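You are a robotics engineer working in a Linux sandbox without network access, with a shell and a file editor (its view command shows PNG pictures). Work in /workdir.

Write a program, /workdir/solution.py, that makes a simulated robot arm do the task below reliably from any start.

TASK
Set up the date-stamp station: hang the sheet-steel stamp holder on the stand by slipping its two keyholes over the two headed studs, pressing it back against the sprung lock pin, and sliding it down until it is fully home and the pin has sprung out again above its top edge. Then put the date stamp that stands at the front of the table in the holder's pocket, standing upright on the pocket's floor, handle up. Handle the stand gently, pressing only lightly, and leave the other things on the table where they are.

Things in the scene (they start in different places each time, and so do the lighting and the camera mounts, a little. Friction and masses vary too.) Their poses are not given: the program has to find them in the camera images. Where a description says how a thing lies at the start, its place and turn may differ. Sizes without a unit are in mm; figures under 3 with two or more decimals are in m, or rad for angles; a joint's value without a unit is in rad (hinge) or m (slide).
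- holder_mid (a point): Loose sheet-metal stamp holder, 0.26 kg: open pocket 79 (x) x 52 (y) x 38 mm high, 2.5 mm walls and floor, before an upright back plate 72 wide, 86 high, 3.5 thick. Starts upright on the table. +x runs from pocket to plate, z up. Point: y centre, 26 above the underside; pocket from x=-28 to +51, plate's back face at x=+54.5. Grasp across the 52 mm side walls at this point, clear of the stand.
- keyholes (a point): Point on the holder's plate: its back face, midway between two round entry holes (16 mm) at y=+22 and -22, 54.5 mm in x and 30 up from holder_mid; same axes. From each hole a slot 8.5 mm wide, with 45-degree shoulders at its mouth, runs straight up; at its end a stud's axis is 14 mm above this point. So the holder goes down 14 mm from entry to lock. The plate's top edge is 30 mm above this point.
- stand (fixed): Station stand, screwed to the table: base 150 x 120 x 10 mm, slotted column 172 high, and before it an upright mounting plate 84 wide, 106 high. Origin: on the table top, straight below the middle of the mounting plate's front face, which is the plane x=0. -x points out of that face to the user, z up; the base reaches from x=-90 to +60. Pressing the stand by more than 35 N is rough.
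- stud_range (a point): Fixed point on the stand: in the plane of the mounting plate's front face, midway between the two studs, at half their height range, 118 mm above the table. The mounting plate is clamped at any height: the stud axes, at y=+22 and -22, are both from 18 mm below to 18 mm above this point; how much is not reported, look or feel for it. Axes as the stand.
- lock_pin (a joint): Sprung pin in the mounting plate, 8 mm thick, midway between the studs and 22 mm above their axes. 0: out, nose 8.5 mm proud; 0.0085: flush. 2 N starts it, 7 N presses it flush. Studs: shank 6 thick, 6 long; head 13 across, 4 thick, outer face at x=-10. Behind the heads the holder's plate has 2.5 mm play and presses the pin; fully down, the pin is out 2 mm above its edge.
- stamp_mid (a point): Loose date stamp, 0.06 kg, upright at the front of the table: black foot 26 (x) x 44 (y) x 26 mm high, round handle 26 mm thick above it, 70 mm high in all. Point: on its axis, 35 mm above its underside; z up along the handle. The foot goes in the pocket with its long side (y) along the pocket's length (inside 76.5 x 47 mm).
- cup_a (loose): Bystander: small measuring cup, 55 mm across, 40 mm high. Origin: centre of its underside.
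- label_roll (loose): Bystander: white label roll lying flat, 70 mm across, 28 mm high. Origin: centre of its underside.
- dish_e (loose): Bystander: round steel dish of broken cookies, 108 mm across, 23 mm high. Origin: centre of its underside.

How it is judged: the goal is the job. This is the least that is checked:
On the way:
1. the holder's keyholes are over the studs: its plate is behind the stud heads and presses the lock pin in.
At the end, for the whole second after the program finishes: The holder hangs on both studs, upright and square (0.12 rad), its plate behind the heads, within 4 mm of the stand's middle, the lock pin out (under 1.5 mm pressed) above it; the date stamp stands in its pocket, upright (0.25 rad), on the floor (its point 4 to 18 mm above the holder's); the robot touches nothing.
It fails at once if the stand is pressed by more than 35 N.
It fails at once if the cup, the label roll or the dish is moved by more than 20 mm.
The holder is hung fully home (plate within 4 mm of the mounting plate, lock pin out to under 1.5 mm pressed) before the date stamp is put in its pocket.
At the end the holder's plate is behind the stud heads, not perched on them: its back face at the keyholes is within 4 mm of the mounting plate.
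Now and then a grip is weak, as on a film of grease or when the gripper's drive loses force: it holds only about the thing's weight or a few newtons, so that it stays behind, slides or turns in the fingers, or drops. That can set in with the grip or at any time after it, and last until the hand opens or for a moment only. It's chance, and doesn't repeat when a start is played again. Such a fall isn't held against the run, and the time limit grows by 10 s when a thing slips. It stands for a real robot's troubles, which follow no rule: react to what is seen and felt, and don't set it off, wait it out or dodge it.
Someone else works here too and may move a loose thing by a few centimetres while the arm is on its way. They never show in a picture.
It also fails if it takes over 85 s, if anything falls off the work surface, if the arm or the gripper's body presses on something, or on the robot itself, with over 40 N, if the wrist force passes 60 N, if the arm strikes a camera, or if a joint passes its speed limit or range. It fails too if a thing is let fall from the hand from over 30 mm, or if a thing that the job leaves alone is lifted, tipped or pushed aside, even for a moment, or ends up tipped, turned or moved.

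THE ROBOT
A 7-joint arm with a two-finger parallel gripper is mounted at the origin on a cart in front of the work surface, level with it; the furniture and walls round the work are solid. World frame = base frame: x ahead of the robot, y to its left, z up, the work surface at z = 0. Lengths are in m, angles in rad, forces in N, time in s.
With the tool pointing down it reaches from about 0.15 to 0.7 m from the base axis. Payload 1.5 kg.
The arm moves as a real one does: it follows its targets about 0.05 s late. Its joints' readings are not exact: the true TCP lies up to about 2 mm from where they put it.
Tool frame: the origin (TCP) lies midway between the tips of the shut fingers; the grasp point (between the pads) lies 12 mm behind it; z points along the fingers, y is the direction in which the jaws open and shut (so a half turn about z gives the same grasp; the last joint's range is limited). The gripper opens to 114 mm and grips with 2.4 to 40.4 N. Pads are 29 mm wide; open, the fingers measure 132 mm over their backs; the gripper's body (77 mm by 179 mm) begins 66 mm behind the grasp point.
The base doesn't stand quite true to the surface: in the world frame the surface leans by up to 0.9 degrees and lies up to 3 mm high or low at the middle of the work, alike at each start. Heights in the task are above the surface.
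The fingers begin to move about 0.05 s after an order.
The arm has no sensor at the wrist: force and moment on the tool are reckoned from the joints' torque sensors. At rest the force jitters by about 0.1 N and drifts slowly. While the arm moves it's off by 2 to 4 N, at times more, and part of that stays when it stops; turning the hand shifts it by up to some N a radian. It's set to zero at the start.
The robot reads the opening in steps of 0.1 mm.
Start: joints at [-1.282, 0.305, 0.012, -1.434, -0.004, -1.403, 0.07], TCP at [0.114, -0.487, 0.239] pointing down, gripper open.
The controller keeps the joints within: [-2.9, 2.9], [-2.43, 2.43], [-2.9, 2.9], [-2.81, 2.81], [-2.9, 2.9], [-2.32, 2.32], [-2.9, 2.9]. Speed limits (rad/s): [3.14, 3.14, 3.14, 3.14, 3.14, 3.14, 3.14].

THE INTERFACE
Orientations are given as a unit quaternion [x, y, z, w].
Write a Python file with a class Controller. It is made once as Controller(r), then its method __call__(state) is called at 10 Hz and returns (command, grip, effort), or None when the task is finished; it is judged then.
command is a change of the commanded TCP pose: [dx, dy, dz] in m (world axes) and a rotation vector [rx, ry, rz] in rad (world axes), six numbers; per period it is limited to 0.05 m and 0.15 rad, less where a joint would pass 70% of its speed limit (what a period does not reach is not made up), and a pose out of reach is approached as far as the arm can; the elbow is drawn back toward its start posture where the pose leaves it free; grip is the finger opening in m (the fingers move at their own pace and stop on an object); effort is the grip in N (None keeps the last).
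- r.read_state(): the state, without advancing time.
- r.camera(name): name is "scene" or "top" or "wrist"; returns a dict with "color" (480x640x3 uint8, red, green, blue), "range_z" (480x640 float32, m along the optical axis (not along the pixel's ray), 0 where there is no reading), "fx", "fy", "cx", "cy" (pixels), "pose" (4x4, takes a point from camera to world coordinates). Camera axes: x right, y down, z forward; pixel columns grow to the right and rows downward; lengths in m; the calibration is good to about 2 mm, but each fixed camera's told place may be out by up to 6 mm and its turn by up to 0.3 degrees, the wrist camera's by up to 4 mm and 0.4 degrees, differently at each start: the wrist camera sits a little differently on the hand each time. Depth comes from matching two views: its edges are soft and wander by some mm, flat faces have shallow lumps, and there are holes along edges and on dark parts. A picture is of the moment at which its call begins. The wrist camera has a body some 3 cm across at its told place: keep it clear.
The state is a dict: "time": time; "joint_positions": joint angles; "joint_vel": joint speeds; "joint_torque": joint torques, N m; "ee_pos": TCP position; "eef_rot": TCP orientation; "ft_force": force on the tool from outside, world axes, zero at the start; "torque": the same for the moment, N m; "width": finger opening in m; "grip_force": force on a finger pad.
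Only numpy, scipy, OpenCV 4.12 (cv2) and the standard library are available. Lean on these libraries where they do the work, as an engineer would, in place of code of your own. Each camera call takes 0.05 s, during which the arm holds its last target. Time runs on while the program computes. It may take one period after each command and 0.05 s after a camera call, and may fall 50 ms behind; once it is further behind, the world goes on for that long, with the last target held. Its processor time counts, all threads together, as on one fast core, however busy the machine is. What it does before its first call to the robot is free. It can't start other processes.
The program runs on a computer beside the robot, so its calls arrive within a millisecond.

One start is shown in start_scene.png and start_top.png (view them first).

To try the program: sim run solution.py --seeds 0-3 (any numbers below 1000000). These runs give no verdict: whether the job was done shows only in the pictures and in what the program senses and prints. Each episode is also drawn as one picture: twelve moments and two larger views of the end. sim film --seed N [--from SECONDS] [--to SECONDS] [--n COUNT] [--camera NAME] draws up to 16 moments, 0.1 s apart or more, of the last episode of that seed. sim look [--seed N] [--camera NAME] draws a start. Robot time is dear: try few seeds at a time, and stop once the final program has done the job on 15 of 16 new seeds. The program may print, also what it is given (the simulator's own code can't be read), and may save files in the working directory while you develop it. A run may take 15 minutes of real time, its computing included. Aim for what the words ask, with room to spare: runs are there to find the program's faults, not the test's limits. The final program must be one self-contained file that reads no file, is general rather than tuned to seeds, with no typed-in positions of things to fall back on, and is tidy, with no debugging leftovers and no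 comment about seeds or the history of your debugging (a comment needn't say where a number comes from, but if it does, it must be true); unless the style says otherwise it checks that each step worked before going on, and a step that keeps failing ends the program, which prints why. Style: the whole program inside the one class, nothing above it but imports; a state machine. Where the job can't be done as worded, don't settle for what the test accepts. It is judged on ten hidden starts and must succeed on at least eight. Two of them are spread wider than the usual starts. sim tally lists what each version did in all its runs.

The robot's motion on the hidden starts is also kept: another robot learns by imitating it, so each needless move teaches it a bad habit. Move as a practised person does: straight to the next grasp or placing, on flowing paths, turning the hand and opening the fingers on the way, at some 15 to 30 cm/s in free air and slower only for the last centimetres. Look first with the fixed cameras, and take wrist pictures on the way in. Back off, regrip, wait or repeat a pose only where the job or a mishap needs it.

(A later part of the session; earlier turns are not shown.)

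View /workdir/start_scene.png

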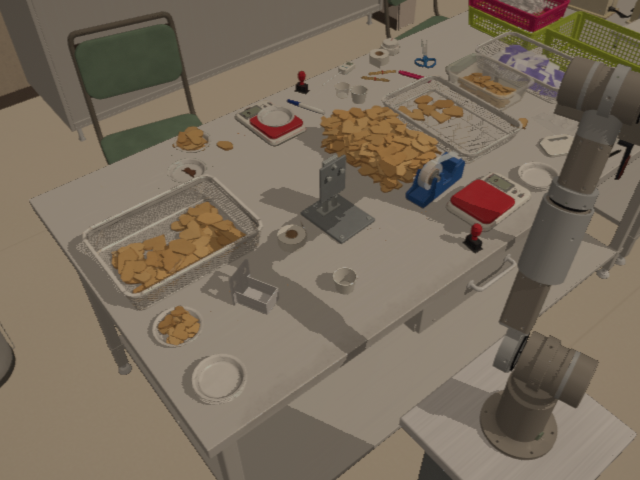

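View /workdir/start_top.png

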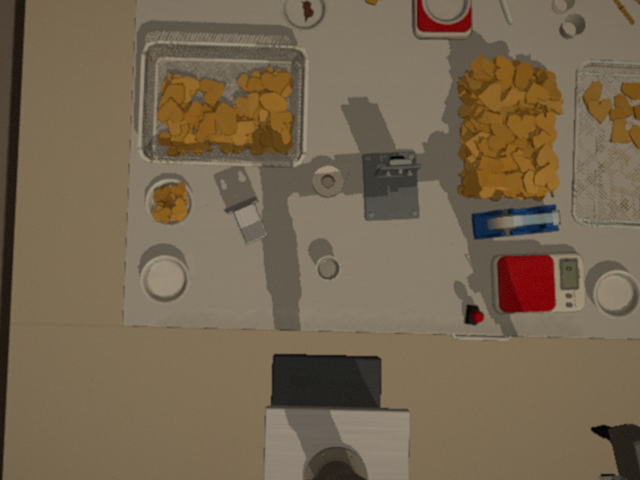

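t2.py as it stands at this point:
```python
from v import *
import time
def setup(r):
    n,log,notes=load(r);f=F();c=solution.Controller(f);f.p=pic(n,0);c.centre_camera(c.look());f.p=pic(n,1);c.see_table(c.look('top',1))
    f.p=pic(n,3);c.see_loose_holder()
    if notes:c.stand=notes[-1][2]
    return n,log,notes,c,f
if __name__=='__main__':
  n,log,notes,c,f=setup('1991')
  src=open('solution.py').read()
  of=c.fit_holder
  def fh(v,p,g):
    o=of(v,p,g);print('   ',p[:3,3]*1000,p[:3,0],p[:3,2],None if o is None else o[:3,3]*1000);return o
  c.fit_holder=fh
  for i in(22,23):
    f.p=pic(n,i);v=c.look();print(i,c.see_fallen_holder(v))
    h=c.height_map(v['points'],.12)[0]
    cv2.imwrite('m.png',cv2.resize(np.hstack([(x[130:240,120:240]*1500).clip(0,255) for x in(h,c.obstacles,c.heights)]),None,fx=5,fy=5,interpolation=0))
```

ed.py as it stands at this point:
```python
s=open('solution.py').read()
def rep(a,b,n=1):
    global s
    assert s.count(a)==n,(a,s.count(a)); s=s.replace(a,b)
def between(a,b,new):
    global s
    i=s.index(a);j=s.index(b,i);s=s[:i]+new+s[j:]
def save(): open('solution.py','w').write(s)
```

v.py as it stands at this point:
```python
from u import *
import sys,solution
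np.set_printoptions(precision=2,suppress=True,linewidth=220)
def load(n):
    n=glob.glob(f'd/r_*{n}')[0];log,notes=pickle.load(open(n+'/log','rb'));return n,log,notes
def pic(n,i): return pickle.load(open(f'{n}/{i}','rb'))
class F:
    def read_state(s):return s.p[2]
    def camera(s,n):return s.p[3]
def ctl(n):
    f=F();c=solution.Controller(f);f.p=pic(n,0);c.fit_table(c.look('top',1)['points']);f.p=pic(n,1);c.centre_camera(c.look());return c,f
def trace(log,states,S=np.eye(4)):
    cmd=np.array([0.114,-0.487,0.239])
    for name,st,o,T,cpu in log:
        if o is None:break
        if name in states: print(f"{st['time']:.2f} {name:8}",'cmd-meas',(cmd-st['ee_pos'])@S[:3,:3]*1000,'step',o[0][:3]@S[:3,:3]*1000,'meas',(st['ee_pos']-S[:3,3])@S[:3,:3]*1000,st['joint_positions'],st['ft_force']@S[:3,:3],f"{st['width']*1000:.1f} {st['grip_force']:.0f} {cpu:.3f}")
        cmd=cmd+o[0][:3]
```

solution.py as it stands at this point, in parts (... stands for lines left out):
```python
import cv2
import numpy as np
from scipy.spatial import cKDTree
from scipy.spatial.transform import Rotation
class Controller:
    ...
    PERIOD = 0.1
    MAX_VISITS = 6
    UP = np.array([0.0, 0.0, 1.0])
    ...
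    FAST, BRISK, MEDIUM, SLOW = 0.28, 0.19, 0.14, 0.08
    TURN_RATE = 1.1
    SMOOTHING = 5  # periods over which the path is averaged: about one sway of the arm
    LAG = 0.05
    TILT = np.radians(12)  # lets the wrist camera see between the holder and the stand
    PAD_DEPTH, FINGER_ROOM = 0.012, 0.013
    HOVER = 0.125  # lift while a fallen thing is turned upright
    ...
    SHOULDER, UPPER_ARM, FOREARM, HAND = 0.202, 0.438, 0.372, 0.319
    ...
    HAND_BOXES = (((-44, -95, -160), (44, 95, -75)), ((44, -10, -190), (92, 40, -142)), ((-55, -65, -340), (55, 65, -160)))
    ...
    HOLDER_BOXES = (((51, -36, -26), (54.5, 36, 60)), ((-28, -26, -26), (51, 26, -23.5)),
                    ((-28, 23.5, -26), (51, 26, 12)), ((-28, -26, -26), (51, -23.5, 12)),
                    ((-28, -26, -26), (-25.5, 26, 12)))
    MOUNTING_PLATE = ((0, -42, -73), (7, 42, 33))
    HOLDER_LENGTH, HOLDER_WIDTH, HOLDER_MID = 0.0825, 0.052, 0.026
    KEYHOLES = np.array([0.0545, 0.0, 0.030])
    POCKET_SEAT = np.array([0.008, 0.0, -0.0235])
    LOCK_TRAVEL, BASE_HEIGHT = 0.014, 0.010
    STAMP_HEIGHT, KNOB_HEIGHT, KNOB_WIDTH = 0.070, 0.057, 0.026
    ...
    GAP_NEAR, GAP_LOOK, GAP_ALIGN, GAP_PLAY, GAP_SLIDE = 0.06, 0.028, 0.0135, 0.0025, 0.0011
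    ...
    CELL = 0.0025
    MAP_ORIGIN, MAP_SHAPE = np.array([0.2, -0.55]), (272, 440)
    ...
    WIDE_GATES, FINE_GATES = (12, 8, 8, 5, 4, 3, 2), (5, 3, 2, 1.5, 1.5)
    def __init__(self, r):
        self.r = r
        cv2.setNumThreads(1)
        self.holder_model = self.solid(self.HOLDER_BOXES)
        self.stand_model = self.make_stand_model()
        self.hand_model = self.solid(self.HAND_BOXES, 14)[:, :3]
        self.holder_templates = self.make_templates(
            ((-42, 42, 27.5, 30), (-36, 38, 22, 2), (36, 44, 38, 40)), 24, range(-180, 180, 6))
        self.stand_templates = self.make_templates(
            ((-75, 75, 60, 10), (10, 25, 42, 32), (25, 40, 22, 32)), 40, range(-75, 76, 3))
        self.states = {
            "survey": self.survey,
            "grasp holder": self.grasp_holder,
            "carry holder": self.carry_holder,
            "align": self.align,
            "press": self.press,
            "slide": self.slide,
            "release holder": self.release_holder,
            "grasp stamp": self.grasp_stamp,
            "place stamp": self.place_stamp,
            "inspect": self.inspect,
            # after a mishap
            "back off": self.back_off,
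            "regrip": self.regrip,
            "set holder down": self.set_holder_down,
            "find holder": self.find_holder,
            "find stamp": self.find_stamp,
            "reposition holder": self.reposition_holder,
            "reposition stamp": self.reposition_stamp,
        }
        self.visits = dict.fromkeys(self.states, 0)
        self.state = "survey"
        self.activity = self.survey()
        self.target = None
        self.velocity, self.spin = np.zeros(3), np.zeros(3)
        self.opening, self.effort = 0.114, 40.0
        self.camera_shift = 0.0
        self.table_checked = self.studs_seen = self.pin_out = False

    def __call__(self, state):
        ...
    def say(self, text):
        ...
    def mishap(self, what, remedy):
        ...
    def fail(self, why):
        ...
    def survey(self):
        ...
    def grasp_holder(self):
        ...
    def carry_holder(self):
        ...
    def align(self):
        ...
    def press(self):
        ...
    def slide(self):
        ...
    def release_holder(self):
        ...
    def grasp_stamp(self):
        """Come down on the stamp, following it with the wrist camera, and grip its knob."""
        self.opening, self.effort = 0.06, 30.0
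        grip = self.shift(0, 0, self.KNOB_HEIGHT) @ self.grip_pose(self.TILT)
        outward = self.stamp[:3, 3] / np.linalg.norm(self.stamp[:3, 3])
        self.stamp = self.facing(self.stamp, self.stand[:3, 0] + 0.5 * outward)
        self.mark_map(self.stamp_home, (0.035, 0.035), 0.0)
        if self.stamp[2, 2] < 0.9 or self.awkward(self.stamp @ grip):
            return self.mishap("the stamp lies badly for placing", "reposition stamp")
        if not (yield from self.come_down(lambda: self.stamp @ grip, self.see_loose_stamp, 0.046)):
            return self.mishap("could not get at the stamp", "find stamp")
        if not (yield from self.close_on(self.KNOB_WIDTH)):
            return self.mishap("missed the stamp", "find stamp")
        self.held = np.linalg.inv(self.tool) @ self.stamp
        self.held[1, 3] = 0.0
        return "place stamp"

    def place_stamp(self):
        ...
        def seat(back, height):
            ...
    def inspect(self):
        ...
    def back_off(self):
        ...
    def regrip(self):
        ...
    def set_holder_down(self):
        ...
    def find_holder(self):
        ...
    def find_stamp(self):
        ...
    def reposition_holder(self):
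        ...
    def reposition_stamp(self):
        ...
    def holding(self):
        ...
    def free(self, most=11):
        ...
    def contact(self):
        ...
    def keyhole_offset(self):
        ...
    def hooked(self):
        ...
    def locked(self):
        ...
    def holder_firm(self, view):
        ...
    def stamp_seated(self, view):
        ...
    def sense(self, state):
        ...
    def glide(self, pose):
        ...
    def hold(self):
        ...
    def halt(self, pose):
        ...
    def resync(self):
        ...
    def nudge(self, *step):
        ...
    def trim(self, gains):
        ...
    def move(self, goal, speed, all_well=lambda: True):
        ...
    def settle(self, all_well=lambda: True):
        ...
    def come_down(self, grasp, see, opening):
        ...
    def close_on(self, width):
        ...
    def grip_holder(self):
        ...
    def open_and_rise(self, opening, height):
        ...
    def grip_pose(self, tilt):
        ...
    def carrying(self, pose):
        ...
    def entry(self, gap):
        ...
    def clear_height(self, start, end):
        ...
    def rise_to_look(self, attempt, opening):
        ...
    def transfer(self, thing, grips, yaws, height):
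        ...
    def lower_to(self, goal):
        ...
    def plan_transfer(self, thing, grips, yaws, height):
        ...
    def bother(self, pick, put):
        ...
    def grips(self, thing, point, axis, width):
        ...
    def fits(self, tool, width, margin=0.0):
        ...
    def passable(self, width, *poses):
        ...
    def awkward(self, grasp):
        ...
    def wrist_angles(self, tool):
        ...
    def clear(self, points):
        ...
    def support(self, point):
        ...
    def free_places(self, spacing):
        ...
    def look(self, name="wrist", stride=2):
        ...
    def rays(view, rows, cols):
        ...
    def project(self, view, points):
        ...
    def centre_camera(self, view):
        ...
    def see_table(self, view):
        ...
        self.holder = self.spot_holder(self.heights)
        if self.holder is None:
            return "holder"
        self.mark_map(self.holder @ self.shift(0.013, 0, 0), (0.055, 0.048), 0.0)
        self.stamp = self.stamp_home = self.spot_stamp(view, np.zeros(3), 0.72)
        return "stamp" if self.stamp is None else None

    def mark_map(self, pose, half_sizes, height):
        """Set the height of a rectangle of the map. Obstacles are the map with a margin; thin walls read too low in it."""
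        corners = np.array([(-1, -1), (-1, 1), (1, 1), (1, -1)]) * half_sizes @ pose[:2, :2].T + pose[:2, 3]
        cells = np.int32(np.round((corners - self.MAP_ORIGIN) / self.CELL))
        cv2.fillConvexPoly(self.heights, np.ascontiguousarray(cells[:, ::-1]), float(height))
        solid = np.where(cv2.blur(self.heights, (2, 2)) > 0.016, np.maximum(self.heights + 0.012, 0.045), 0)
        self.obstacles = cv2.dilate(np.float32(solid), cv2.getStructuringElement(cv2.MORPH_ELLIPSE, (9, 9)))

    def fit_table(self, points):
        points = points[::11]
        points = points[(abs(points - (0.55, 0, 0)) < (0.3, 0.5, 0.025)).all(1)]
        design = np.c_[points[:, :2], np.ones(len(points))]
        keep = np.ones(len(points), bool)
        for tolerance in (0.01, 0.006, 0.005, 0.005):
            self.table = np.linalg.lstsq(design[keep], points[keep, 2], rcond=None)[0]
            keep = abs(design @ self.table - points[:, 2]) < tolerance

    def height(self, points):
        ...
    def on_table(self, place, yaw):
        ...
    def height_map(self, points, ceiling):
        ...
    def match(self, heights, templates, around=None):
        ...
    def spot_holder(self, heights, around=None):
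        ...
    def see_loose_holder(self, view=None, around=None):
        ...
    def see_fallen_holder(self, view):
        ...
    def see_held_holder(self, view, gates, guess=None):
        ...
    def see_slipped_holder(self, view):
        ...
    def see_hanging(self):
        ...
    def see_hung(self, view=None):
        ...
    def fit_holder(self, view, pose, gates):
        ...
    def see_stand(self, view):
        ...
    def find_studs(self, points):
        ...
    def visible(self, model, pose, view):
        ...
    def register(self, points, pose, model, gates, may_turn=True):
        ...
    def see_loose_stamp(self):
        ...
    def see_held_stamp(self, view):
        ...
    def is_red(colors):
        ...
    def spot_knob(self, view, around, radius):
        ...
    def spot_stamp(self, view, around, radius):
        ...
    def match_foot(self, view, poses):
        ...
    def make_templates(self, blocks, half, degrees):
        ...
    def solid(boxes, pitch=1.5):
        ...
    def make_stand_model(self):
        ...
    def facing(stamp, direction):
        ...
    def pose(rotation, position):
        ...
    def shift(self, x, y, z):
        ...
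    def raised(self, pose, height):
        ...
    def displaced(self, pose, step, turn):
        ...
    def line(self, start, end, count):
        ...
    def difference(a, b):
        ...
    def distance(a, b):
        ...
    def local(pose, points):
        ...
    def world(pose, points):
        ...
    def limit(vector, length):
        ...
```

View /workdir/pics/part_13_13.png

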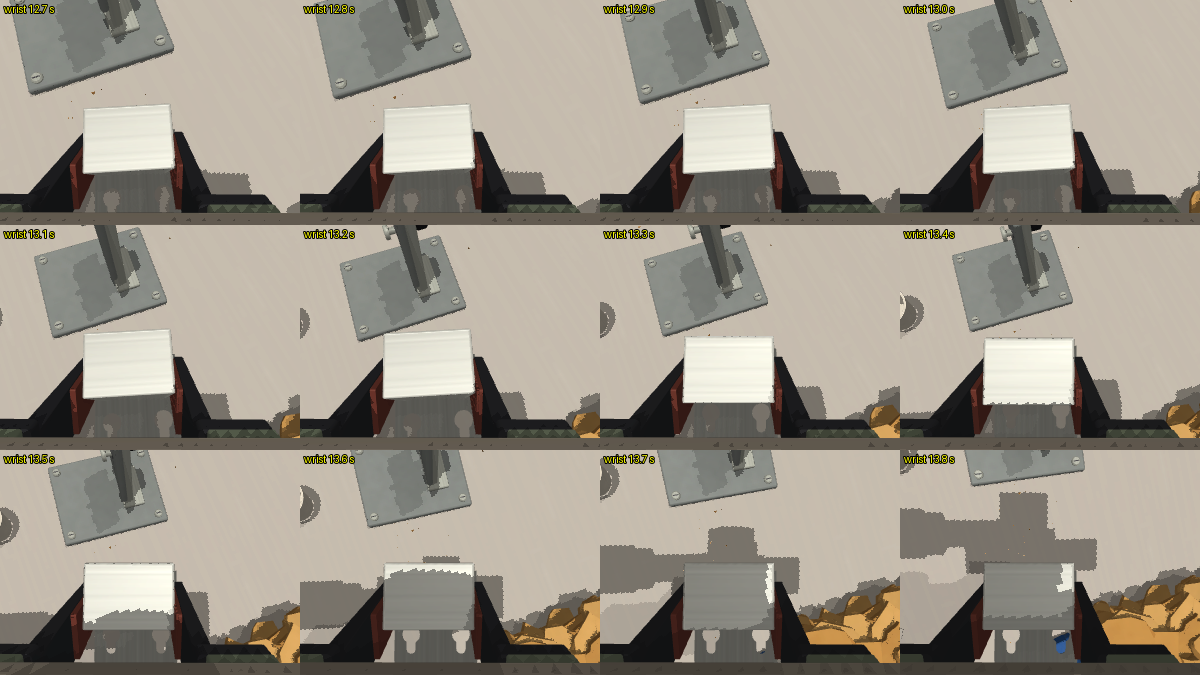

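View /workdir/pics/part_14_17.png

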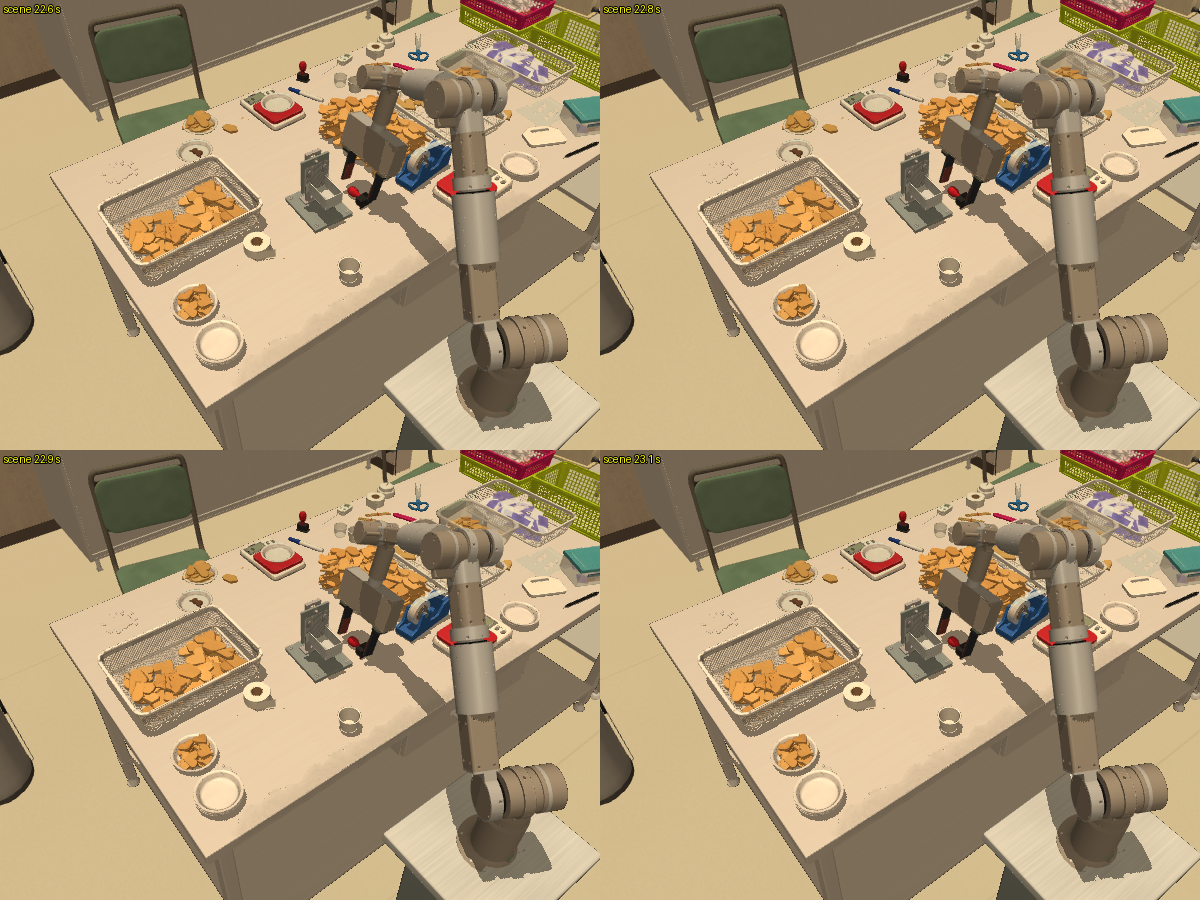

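```bash
cd /workdir && cat > chk4.py <<'E'
from t2 import *
np.set_printoptions(linewidth=250)
ims=[]
for p in ('2729','2683'):
    n,log,notes,c,f=setup(p)
    i=lambda x:int((x-.2)/.0025);j=lambda y:int((y+.55)/.0025)
    print(p,c.table, 'y from -0.32 to -0.12')
    for x in np.arange(.5,.72,.02): print(round(x,2),(c.heights[i(x),j(-.32):j(-.12):4]*1000).astype(int))
    f.p=pic(n,1);v=c.look('top',1);P=v['points'];m=(abs(P[:,0]-.6)<.12)&(abs(P[:,1]+.22)<.08)&(c.height(P)>.09);print(m.sum(),P[m][::max(1,m.sum()//10)])
    cx,cy,_=c.project(v,np.array([[.6,-.215,.1]]));im=v['color'][...,::-1].copy();cv2.circle(im,(int(cx[0]),int(cy[0])),2,(0,255,0),-1)
    ims.append(cv2.resize(im[int(cy[0])-80:int(cy[0])+80,int(cx[0])-80:int(cx[0])+80],None,fx=4,fy=4))
cv2.imwrite('m.png',np.hstack(ims))
E
OMP_NUM_THREADS=1 python3 chk4.py
```

View /workdir/m.png

```text
2729 [-0.01 -0.    0.01] y from -0.32 to -0.12
0.5 [ 0  0  0 -1 -2  0  0  3  1  1  2  1  0  0  0  0  0  0  0  0]
0.52 [ 0 -1 -1 -4 -4 -2  0  1  0  0  0  2  3  1  0  0  0  0  0  0]
0.54 [37 24 19  4  0  0 -1  0 -3  0  0  0  0  1  0  0  0  0  0  0]
0.56 [87 48 20 12  0  0  0 -2 -5 -4 -3 -1  3  0  0  0  0  0  0  0]
0.58 [66 30 20 13 -2 -1  0 -1 -1 -4 -2 -1  0  0  0  0  0  0  0  0]
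0.6 [17  2  0  0 -1  1 -1 -1  0  0  4 -1 -2 -2  0 -2 -1 -3 -1  0]
0.62 [-2 -2 -1  1  0  0  1  0 -1  0  0  0  0 -3 -2 -1 -1 -3  0 -1]
0.64 [46 58 59 66 75 72 50  5  0  0  0 -1  0 -2 -2 -1  0 -3 -3 -4]
0.66 [77 76 80 83 80 78 75 39  0  0  0  0  0  0  0  0  0 -3 -2 -1]
0.68 [88 86 85 82 84 77 52 13 -2  1  0  0  0  1 -1 -2 -3 -2  0  0]
0.7 [85 85 87 87 75 69 36 -3 -2  0  0  2  2  3  0 -2 -2 -2 -1  0]
34 [[ 0.72 -0.29  0.09]
 [ 0.71 -0.29  0.09]
 [ 0.71 -0.28  0.1 ]
 [ 0.7  -0.29  0.09]
 [ 0.7  -0.29  0.09]
 [ 0.7  -0.28  0.09]
 [ 0.7  -0.29  0.09]
 [ 0.69 -0.29  0.1 ]
 [ 0.69 -0.29  0.09]
 [ 0.69 -0.28  0.09]
 [ 0.68 -0.28  0.09]
 [ 0.67 -0.29  0.09]]
2683 [-0.01  0.    0.01] y from -0.32 to -0.12
0.5 [ 1  0  0  1  0  0 -1  1  0  1  0  1  4 29 59 58 18  2  0 -1]
0.52 [ 1  0  1  1  0  2 -1 -2 -2 -3 -2 -2  2 17 41 43 14  0  2 -1]
0.54 [29 23 22 14  1  0 -1 -4 -2 -1 -2 -2  0  0  3  1  0  2  1  1]
0.56 [94 54 19 15 -1 -1 -2  1  0 -3 -2 -3 -1 -1 -1  0  0  1  1  0]
0.58 [39 29 24 23  2 -2  0  0 -1 -1 -4 -3 -1 -4 -3 -2  0 -1  0 -3]
0.6 [ 0 -1 -1 -1  0 -3  1 -1  0 -3 -2 -4 -4 -1 -3 -2  0  0  0  0]
0.62 [21 34 30 17 30 38 21 -3  1  0 -2 -2 -2 -2 -1  0  0  1  0  2]
0.64 [74 74 70 74 76 73 66 19 -1  2  0 -2  0  0  0  0  0  0 -2  0]
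0.66 [79 79 82 84 79 76 71 10  0  0  0  0  0 -1  0  0  1  0 -1 -4]
0.68 [85 85 84 83 76 70 42  0 -2 -2 -3 -2  0 -1  1  0  0  0  2 -1]
0.7 [76 76 82 85 75 71 32 -5 -4 -2 -3  0  0  1 -1  0  0  0  0 -1]
8 [[ 0.72 -0.3   0.09]
 [ 0.72 -0.3   0.09]
 [ 0.72 -0.28  0.09]
 [ 0.71 -0.29  0.09]
 [ 0.7  -0.28  0.09]
 [ 0.7  -0.29  0.09]
 [ 0.69 -0.29  0.09]
 [ 0.68 -0.3   0.09]]
```

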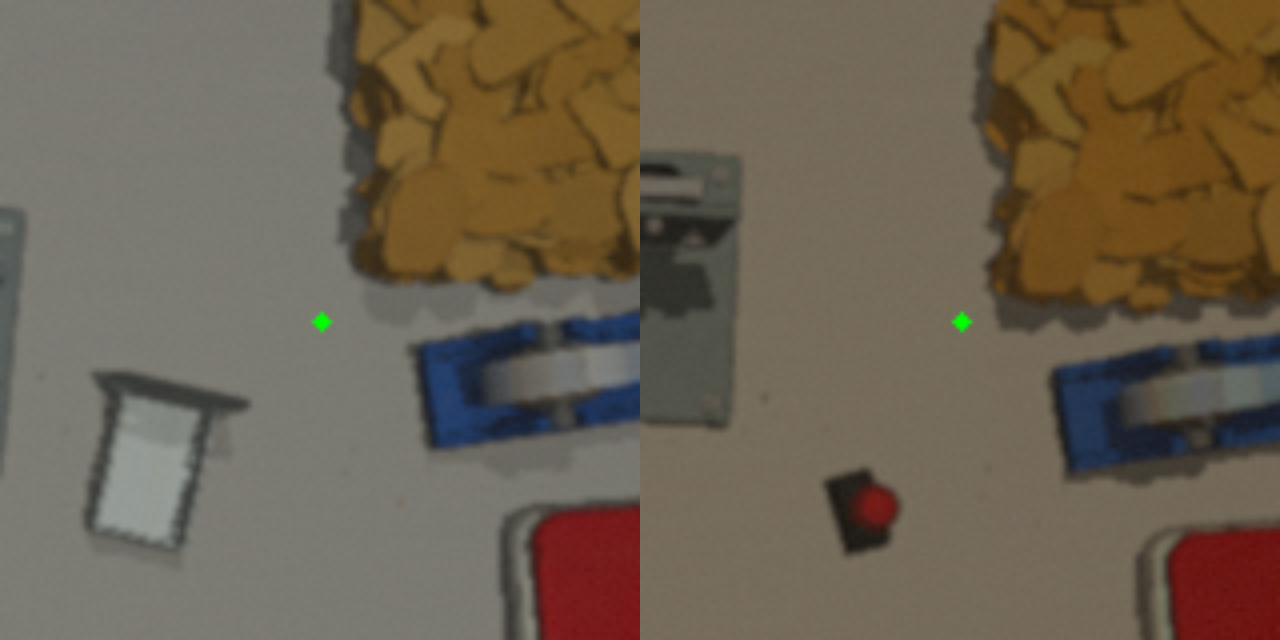

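```bash
cd /workdir && cp solution.py old/v16.py && cat > e.py <<'E'
from ed import *
import ed
between('    def mark_map(self','    def fit_table','''    def mark_map(self, pose, half_sizes, height):
        """Set the height of a rectangle of the map, and derive the obstacles from the map anew."""
        corners = np.array([(-1, -1), (-1, 1), (1, 1), (1, -1)]) * half_sizes @ pose[:2, :2].T + pose[:2, 3]
        cells = np.int32(np.round((corners - self.MAP_ORIGIN) / self.CELL))
        cv2.fillConvexPoly(self.heights, np.ascontiguousarray(cells[:, ::-1]), float(height))
        # Thin walls read too low, and a broad heap may lie in a tub that the depth does not show.
        things = np.where(cv2.blur(self.heights, (2, 2)) > 0.016, np.maximum(self.heights + 0.012, 0.045), 0)
        heaps = cv2.erode(self.heights, np.ones((33, 33), np.uint8))
        tubs = np.where(heaps > 0.05, heaps + 0.03, 0)
        self.obstacles = np.maximum(cv2.dilate(np.float32(things), cv2.getStructuringElement(cv2.MORPH_ELLIPSE, (9, 9))),
                                    cv2.dilate(np.float32(tubs), np.ones((57, 57), np.uint8)))

''')
save()
E
python3 e.py; cat > chk5.py <<'E'
from t2 import *
np.set_printoptions(linewidth=250)
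for p in ('2683','2684'):
    n,log,notes,c,f=setup(p)
    i=lambda x:int((x-.2)/.0025);j=lambda y:int((y+.55)/.0025)
    c.holder=notes[-1][1]
    c.mark_map(c.stand @ c.shift(0.008, 0, 0), (0.014, 0.043), 0.172)
    c.mark_map(c.holder @ c.shift(0.013, 0, 0), (0.042, 0.027), c.height(c.holder[:3, 3]) + 0.012)
    t=time.process_time();c.mark_map(c.stamp_home,(.035,.035),0);print(time.process_time()-t)
    if p=='2683':
      for x in np.arange(.56,.72,.02): print(round(x,2),(c.obstacles[i(x),j(-.32):j(-.12):4]*1000).astype(int))
    k=[k for k in range(200) if os.path.exists(f'{n}/{k}') and pic(n,k)[0]=='find stamp'][0]
    f.p=pic(n,k);v=c.look();c.stamp=c.spot_stamp(v,c.tool[:3,3],.3);print(c.stamp)
    def tr(thing,grips,yaws,h):
        t=time.process_time();pl=c.plan_transfer(thing,grips,yaws,h);print(pl,time.process_time()-t)
        for g,w in grips:
            T=thing@g;print(w,T[:3,2],T[:3,0],c.fits(T,w),c.wrist_angles(T),c.clear(c.world(T,c.hand_model)))
        yield
    c.transfer=tr;next(c.reposition_stamp())
    cv2.imwrite(f'm{p}.png',cv2.resize((c.obstacles*1500).clip(0,255)[::-1,::-1],None,fx=2,fy=2,interpolation=0))
E
sed -i '1i import os' chk5.py; OMP_NUM_THREADS=1 python3 chk5.py
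```

```text
0.007837189000000189
0.56 [112 107  70  45  45   0   0   0   0   0   0   0   0   0   0   0   0   0   0   0]
0.58 [89 61 45 45 45  0  0  0  0  0  0  0  0  0  0  0  0  0  0  0]
0.6 [52 45  0  0  0  0  0  0  0  0  0  0  0  0  0  0  0  0  0  0]
0.62 [97 97 97 95 95 95 95 95 95  0  0  0  0  0  0  0  0  0  0  0]
0.64 [97 97 97 95 95 95 95 95 95  0  0  0  0  0  0  0  0  0  0  0]
0.66 [99 98 97 97 96 95 95 95 95  0  0  0  0  0  0  0  0  0  0  0]
0.68 [100 100  99  98  96  95  95  95  95   0   0   0   0   0   0   0   0   0   0   0]
0.7 [101 101 101 101 101 101 101 101  95   0   0   0   0   0   0   0   0   0   0   0]
[[-0.    0.01  1.    0.56]
 [ 1.    0.    0.   -0.16]
 [-0.    1.   -0.01  0.02]
 [ 0.    0.    0.    1.  ]]
(array([[-0.  ,  1.  , -0.  ,  0.6 ],
       [ 0.97,  0.  ,  0.26, -0.16],
       [ 0.26,  0.  , -0.97,  0.01],
       [ 0.  ,  0.  ,  0.  ,  1.  ]]), array([[ 0.84,  0.5 ,  0.22,  0.49],
       [ 0.48, -0.87,  0.13, -0.13],
       [ 0.26,  0.  , -0.97,  0.01],
       [ 0.  ,  0.  ,  0.  ,  1.  ]]), 0.07) 0.4609750690000003
0.026 [ 0. -0. -1.] [-1. -0. -0.] False [0.   1.06 2.89] False
0.026 [ 0. -0. -1.] [1. 0. 0.] False [ 0.    1.06 -0.25] False
0.026 [-0.26 -0.   -0.97] [-0.97 -0.    0.26] False [-0.06  1.49  2.93] False
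0.026 [-0.26 -0.   -0.97] [ 0.97  0.   -0.26] False [-0.06  1.49 -0.21] False
0.026 [ 0.26  0.   -0.97] [-0.97 -0.   -0.26] False [0.12 0.66 2.77] False
0.026 [ 0.26  0.   -0.97] [0.97 0.   0.26] False [ 0.12  0.66 -0.37] False
0.026 [-0.5  -0.   -0.87] [-0.87 -0.    0.5 ] False (0.0, 3.141592653589793, 0.0) False
0.026 [-0.5  -0.   -0.87] [ 0.87  0.   -0.5 ] False (0.0, 3.141592653589793, 0.0) False
0.026 [ 0.5   0.   -0.87] [-0.87 -0.   -0.5 ] False [0.61 0.28 2.27] False
0.026 [ 0.5   0.   -0.87] [0.87 0.   0.5 ] False [ 0.61  0.28 -0.87] False
0.026 [-0.71 -0.   -0.71] [-0.71 -0.    0.71] False (0.0, 3.141592653589793, 0.0) False
0.026 [-0.71 -0.   -0.71] [ 0.71  0.   -0.71] False (0.0, 3.141592653589793, 0.0) False
0.026 [ 0.71  0.   -0.71] [-0.71 -0.   -0.71] False [2.26 0.34 0.58] False
0.026 [ 0.71  0.   -0.71] [0.71 0.   0.71] False [ 2.26  0.34 -2.56] False
0.026 [-0.82 -0.   -0.57] [-0.57 -0.    0.82] False (0.0, 3.141592653589793, 0.0) False
0.026 [-0.82 -0.   -0.57] [ 0.57  0.   -0.82] False (0.0, 3.141592653589793, 0.0) False
0.026 [ 0.82  0.   -0.57] [-0.57 -0.   -0.82] False [2.57 0.63 0.24] False
0.026 [ 0.82  0.   -0.57] [0.57 0.   0.82] False [ 2.57  0.63 -2.9 ] False
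0.07 [ 0. -0. -1.] [-0.  1. -0.] False [ 0.    1.02 -1.83] False
0.07 [ 0. -0. -1.] [ 0. -1.  0.] False [0.   1.02 1.31] False
0.07 [-0.    0.26 -0.97] [-0.    0.97  0.26] True [ 0.26  1.17 -2.07] True
0.07 [-0.    0.26 -0.97] [ 0.   -0.97 -0.26] True [0.26 1.17 1.08] True
0.07 [ 0.   -0.26 -0.97] [-0.    0.97 -0.26] False [-0.32  0.97 -1.52] False
0.07 [ 0.   -0.26 -0.97] [ 0.   -0.97  0.26] False [-0.32  0.97  1.62] False
0.07 [-0.    0.5  -0.87] [-0.    0.87  0.5 ] False [ 0.47  1.36 -2.22] False
0.07 [-0.    0.5  -0.87] [ 0.   -0.87 -0.5 ] False [0.47 1.36 0.92] False
0.07 [ 0.   -0.5  -0.87] [-0.    0.87 -0.5 ] False [-0.63  1.01 -1.21] False
0.07 [ 0.   -0.5  -0.87] [ 0.   -0.87  0.5 ] False [-0.63  1.01  1.93] False
0.07 [-0.    0.71 -0.71] [-0.    0.71  0.71] False [ 0.64  1.56 -2.3 ] False
0.07 [-0.    0.71 -0.71] [ 0.   -0.71 -0.71] False [0.64 1.56 0.84] False
0.07 [ 0.   -0.71 -0.71] [-0.    0.71 -0.71] False [-0.89  1.13 -0.95] False
0.07 [ 0.   -0.71 -0.71] [ 0.   -0.71  0.71] False [-0.89  1.13  2.19] False
0.07 [-0.    0.82 -0.57] [-0.    0.57  0.82] False [ 0.75  1.7  -2.32] False
0.07 [-0.    0.82 -0.57] [ 0.   -0.57 -0.82] False [0.75 1.7  0.82] False
0.07 [ 0.   -0.82 -0.57] [-0.    0.57 -0.82] False [-1.03  1.24 -0.81] False
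0.07 [ 0.   -0.82 -0.57] [ 0.   -0.57  0.82] False [-1.03  1.24  2.33] False
0.0046404020000001545
[[-0.93 -0.    0.36  0.54]
 [ 0.36 -0.01  0.93 -0.11]
 [-0.    1.    0.01  0.01]
 [ 0.    0.    0.    1.  ]]
None 0.14565735999999996
0.026 [ 0. -0. -1.] [-0.36 -0.93 -0.  ] False [0.   0.91 1.84] False
0.026 [ 0. -0. -1.] [0.36 0.93 0.  ] False [-0.    0.91 -1.3 ] False
0.026 [-0.09 -0.24 -0.97] [-0.35 -0.9   0.26] False [-0.28  1.06  2.13] False
0.026 [-0.09 -0.24 -0.97] [ 0.35  0.9  -0.26] False [-0.28  1.06 -1.02] False
0.026 [ 0.09  0.24 -0.97] [-0.35 -0.9  -0.26] False [0.34 0.86 1.48] False
0.026 [ 0.09  0.24 -0.97] [0.35 0.9  0.26] False [ 0.34  0.86 -1.66] False
0.026 [-0.18 -0.47 -0.87] [-0.31 -0.81  0.5 ] False [-0.48  1.26  2.31] False
0.026 [-0.18 -0.47 -0.87] [ 0.31  0.81 -0.5 ] False [-0.48  1.26 -0.83] False
0.026 [ 0.18  0.47 -0.87] [-0.31 -0.81 -0.5 ] False [0.68 0.92 1.11] False
0.026 [ 0.18  0.47 -0.87] [0.31 0.81 0.5 ] False [ 0.68  0.92 -2.03] False
0.026 [-0.25 -0.66 -0.71] [-0.25 -0.66  0.71] False [-0.63  1.47  2.41] False
0.026 [-0.25 -0.66 -0.71] [ 0.25  0.66 -0.71] False [-0.63  1.47 -0.73] False
0.026 [ 0.25  0.66 -0.71] [-0.25 -0.66 -0.71] False [0.93 1.07 0.83] False
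0.026 [ 0.25  0.66 -0.71] [0.25 0.66 0.71] False [ 0.93  1.07 -2.31] False
0.026 [-0.29 -0.76 -0.57] [-0.21 -0.54  0.82] False [-0.72  1.61  2.45] False
0.026 [-0.29 -0.76 -0.57] [ 0.21  0.54 -0.82] False [-0.72  1.61 -0.69] False
0.026 [ 0.29  0.76 -0.57] [-0.21 -0.54 -0.82] False [1.05 1.19 0.68] False
0.026 [ 0.29  0.76 -0.57] [0.21 0.54 0.82] False [ 1.05  1.19 -2.46] False
0.07 [ 0. -0. -1.] [-0.93  0.36  0.  ] False [ 0.    0.9  -2.91] False
0.07 [ 0. -0. -1.] [ 0.93 -0.36 -0.  ] False [0.   0.9  0.24] False
0.07 [-0.24  0.09 -0.97] [-0.9   0.35  0.26] False [ 0.06  1.28 -2.96] False
0.07 [-0.24  0.09 -0.97] [ 0.9  -0.35 -0.26] False [0.06 1.28 0.18] False
0.07 [ 0.24 -0.09 -0.97] [-0.9   0.35 -0.26] False [-0.14  0.52 -2.75] False
0.07 [ 0.24 -0.09 -0.97] [ 0.9  -0.35  0.26] False [-0.14  0.52  0.39] False
0.07 [-0.47  0.18 -0.87] [-0.81  0.31  0.5 ] False [ 0.09  1.65 -2.97] False
0.07 [-0.47  0.18 -0.87] [ 0.81 -0.31 -0.5 ] False [0.09 1.65 0.17] False
0.07 [ 0.47 -0.18 -0.87] [-0.81  0.31 -0.5 ] False [-1.03  0.19 -1.84] True
0.07 [ 0.47 -0.18 -0.87] [ 0.81 -0.31  0.5 ] False [-1.03  0.19  1.31] True
0.07 [-0.66  0.25 -0.71] [-0.66  0.25  0.71] False [ 0.13  2.04 -2.96] False
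0.07 [-0.66  0.25 -0.71] [ 0.66 -0.25 -0.71] False [0.13 2.04 0.18] False
0.07 [ 0.66 -0.25 -0.71] [-0.66  0.25 -0.71] False [-2.51  0.46 -0.31] True
0.07 [ 0.66 -0.25 -0.71] [ 0.66 -0.25  0.71] False [-2.51  0.46  2.83] True
0.07 [-0.76  0.29 -0.57] [-0.54  0.21  0.82] False (0.0, 3.141592653589793, 0.0) False
0.07 [-0.76  0.29 -0.57] [ 0.54 -0.21 -0.82] False (0.0, 3.141592653589793, 0.0) False
0.07 [ 0.76 -0.29 -0.57] [-0.54  0.21 -0.82] False [-2.65  0.8  -0.1 ] False
0.07 [ 0.76 -0.29 -0.57] [ 0.54 -0.21  0.82] False [-2.65  0.8   3.04] True
[ WARN:0@2.507] global loadsave.cpp:1063 imwrite_ Unsupported depth image for selected encoder is fallbacked to CV_8U.
```

```bash
cd /workdir && cat > chk6.py <<'E'
from v import *
from scipy.spatial.transform import Rotation
n,log,notes=load('2683')
for name,st,o,T,cpu in log:
    if 7.2<st['time']<9.2 or 15.8<st['time']<17 or 22.5<st['time']<23.2 or 28.8<st['time']<29.6 or 35<st['time']<35.8:
        print(f"{st['time']:.1f} {name[:8]}",np.array(st['ee_pos'])*1000,np.array(st['ft_force']),np.array(st['torque']))
E
OMP_NUM_THREADS=1 python3 chk6.py
```

```text
7.3 align [589.02 -47.55  92.34] [-0.26  0.41 -2.17] [-0.07  0.29 -0.08]
7.5 press [588.71 -48.22  92.32] [-0.16 -1.13 -2.44] [0.22 0.36 0.14]
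7.5 press [590.48 -48.64  92.34] [-1.83 -1.13 -1.28] [-0.02  0.24 -0.13]
7.7 press [593.81 -49.06  92.2 ] [-3.44 -1.67 -1.03] [0.22 0.46 0.01]
7.8 press [596.41 -49.39  91.39] [-5.86  0.31 -1.12] [-0.08  0.59 -0.29]
8.0 press [599.28 -49.65  91.31] [-6.95 -0.56 -0.61] [ 0.02  0.87 -0.16]
8.2 slide [600.42 -49.72  91.3 ] [-6.74 -0.98  0.78] [-0.02  1.19  0.06]
8.3 slide [601.1  -49.87  90.33] [-6.04 -0.76 -0.  ] [0.15 1.31 0.25]
8.4 slide [601.97 -49.97  87.89] [-10.01   0.59   1.33] [-0.03  1.3  -0.17]
8.6 slide [601.93 -50.19  84.  ] [-8.76 -0.01 -1.41] [-0.16  1.23 -0.27]
8.8 slide [601.88 -50.37  80.95] [-8.12  1.53 -0.59] [-0.1   1.19 -0.24]
8.9 slide [601.87 -50.46  79.15] [-6.9   0.07 -0.44] [0.07 1.23 0.  ]
9.1 release  [601.86 -50.5   78.33] [-5.96 -0.62  0.63] [0.21 1.32 0.18]
15.9 repositi [ 599.9  -161.16   91.62] [-0.01 -1.19  1.61] [-0.07 -0.24 -0.23]
16.0 repositi [ 599.32 -159.5    77.52] [ 0.44 -1.47  1.35] [-0.04 -0.15 -0.23]
16.1 repositi [ 598.77 -158.33   64.59] [ 1.54 -0.35  0.95] [-0.2   0.13  0.09]
16.2 repositi [ 598.56 -157.64   53.79] [-0.44 -1.16  0.82] [-0.04 -0.15 -0.21]
16.3 repositi [ 598.45 -157.26   44.8 ] [ 0.16 -1.38  0.67] [-0.   -0.03 -0.2 ]
16.4 repositi [ 598.38 -157.07   37.5 ] [ 1.65 -1.24  2.08] [-0.15 -0.01 -0.05]
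16.5 repositi [ 599.06 -154.29   35.77] [ 0.48 -0.19 11.85] [ 0.07  0.25 -0.07]
16.6 repositi [ 601.43 -149.23   33.24] [-0.49 -0.73  1.16] [-0.07 -0.54 -0.32]
16.7 repositi [ 597.47 -150.16   33.29] [ 2.16 -0.13  0.88] [ 0.12  0.26 -0.01]
16.8 repositi [ 595.96 -153.26   36.16] [ 0.18 -0.37 -0.56] [ 0.11  0.23 -0.1 ]
16.9 repositi [ 595.25 -160.41   43.81] [-0.47 -2.8  -0.86] [-0.02  0.23 -0.18]
17.0 repositi [ 595.6  -165.05   56.83] [-0.65 -2.25  1.42] [-0.34 -0.18 -0.08]
22.6 repositi [ 600.16 -154.95   44.58] [ 0.21 -1.16  2.08] [-0.16 -0.24 -0.13]
22.7 repositi [ 600.11 -154.79   37.29] [ 0.21 -2.02  1.36] [ 0.06 -0.12 -0.32]
22.8 repositi [ 600.47 -151.92   34.11] [ 0.66 -0.66  4.24] [ 0.02 -0.02 -0.14]
22.9 repositi [ 601.9  -146.09   28.9 ] [ 0.27 -0.61  2.36] [ 0.36 -0.04 -0.41]
23.0 repositi [ 602.63 -144.09   26.96] [-1.58  3.49 11.72] [ 0.92  0.14 -0.56]
23.1 repositi [ 603.5  -142.6    25.53] [ 0.02 -1.15  2.84] [ 0.   -0.2  -0.28]
23.2 repositi [ 602.47 -142.44   25.31] [ 0.63 -1.99  1.17] [ 0.33  0.18 -0.36]
28.9 repositi [ 599.69 -156.61   53.56] [ 0.51 -1.4   0.66] [ 0.02  0.01 -0.19]
29.0 repositi [ 599.59 -156.31   44.59] [ 1.58 -1.99  1.22] [ 0.05  0.12 -0.17]
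29.1 repositi [ 599.53 -156.15   37.3 ] [ 0.62 -1.87  1.51] [ 0.05 -0.09 -0.25]
29.2 repositi [ 599.92 -154.31   35.55] [-0.99 -0.31 12.75] [ 0.06 -0.03 -0.31]
29.3 repositi [ 602.01 -149.56   32.85] [ 1.77 -2.58  0.19] [ 0.28  0.03 -0.42]
29.4 repositi [ 598.77 -148.41   33.04] [ 0.23 -1.95  1.32] [ 0.14 -0.17 -0.38]
29.5 repositi [ 597.03 -153.2    35.67] [0.88 1.17 0.52] [-0.29  0.14  0.27]
29.6 repositi [ 596.94 -158.48   43.66] [-0.67 -0.58  0.21] [ 0.02 -0.14 -0.24]
35.1 repositi [ 599.7  -155.42   44.59] [ 0.67 -0.84  1.74] [-0.17 -0.14 -0.05]
35.2 repositi [ 599.64 -155.26   37.3 ] [-0.45 -2.47  1.16] [ 0.18 -0.23 -0.46]
35.3 repositi [ 600.02 -152.74   34.64] [-0.19 -1.51  3.91] [ 0.25  0.03 -0.33]
35.4 repositi [ 601.59 -146.23   29.15] [1.07 2.31 3.83] [-0.09 -0.13  0.05]
35.5 repositi [ 602.24 -144.3    27.24] [-1.32  4.79 14.31] [ 0.5  -0.21 -0.33]
35.6 repositi [ 603.12 -142.81   25.87] [-0.47 -1.02  2.17] [ 0.11 -0.08 -0.29]
35.7 repositi [ 602.07 -142.65   25.72] [0.5  0.1  2.68] [-0.17 -0.08 -0.01]
35.8 repositi [ 599.38 -142.88   27.02] [ 0.16 -0.82  0.68] [ 0.04 -0.05 -0.22]
```

```bash
cd /workdir && sed -i 's/np.ones((57, 57), np.uint8)/np.ones((81, 81), np.uint8)/; s/heaps + 0.03, 0)/heaps + 0.035, 0)/' solution.py && OMP_NUM_THREADS=1 python3 chk5.py 2>&1 | grep -v -E "^0.0(26|7) " ; awk 'length>120{print FILENAME": "FNR": "length}' solution.py; python3 -m pyflakes solution.py 2>&1 | head
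```

View /workdir/m2683.png

```text
[ WARN:0@2.237] global loadsave.cpp:1063 imwrite_ Unsupported depth image for selected encoder is fallbacked to CV_8U.
0.007158900000000079
0.56 [112 107  70  45  45   0   0   0   0   0   0   0   0   0   0   0   0   0   0   0]
0.58 [102 102 102 102 102 102 100 100 100 100 100 100   0   0   0   0   0   0   0   0]
0.6 [102 102 102 102 102 102 100 100 100 100 100 100   0   0   0   0   0   0   0   0]
0.62 [102 102 102 102 102 102 100 100 100 100 100 100   0   0   0   0   0   0   0   0]
0.64 [102 102 102 102 102 102 100 100 100 100 100 100   0   0   0   0   0   0   0   0]
0.66 [106 106 106 106 106 106 106 106 106 106 106 100   0   0   0   0   0   0   0   0]
0.68 [106 106 106 106 106 106 106 106 106 106 106 100   0   0   0   0   0   0   0   0]
0.7 [106 106 106 106 106 106 106 106 106 106 106 100   0   0   0   0   0   0   0   0]
[[-0.    0.01  1.    0.56]
 [ 1.    0.    0.   -0.16]
 [-0.    1.   -0.01  0.02]
 [ 0.    0.    0.    1.  ]]
None 0.28287885700000004
0.0065574289999998925
[[-0.93 -0.    0.36  0.54]
 [ 0.36 -0.01  0.93 -0.11]
 [-0.    1.    0.01  0.01]
 [ 0.    0.    0.    1.  ]]
None 0.20778941699999987
solution.py: 35: 123
solution.py: 314: 121
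solution.py: 362: 123
solution.py: 473: 125
solution.py: 595: 122
solution.py: 663: 125
solution.py: 671: 122
solution.py: 766: 121
solution.py: 839: 130
solution.py: 856: 129
solution.py: 919: 126
```

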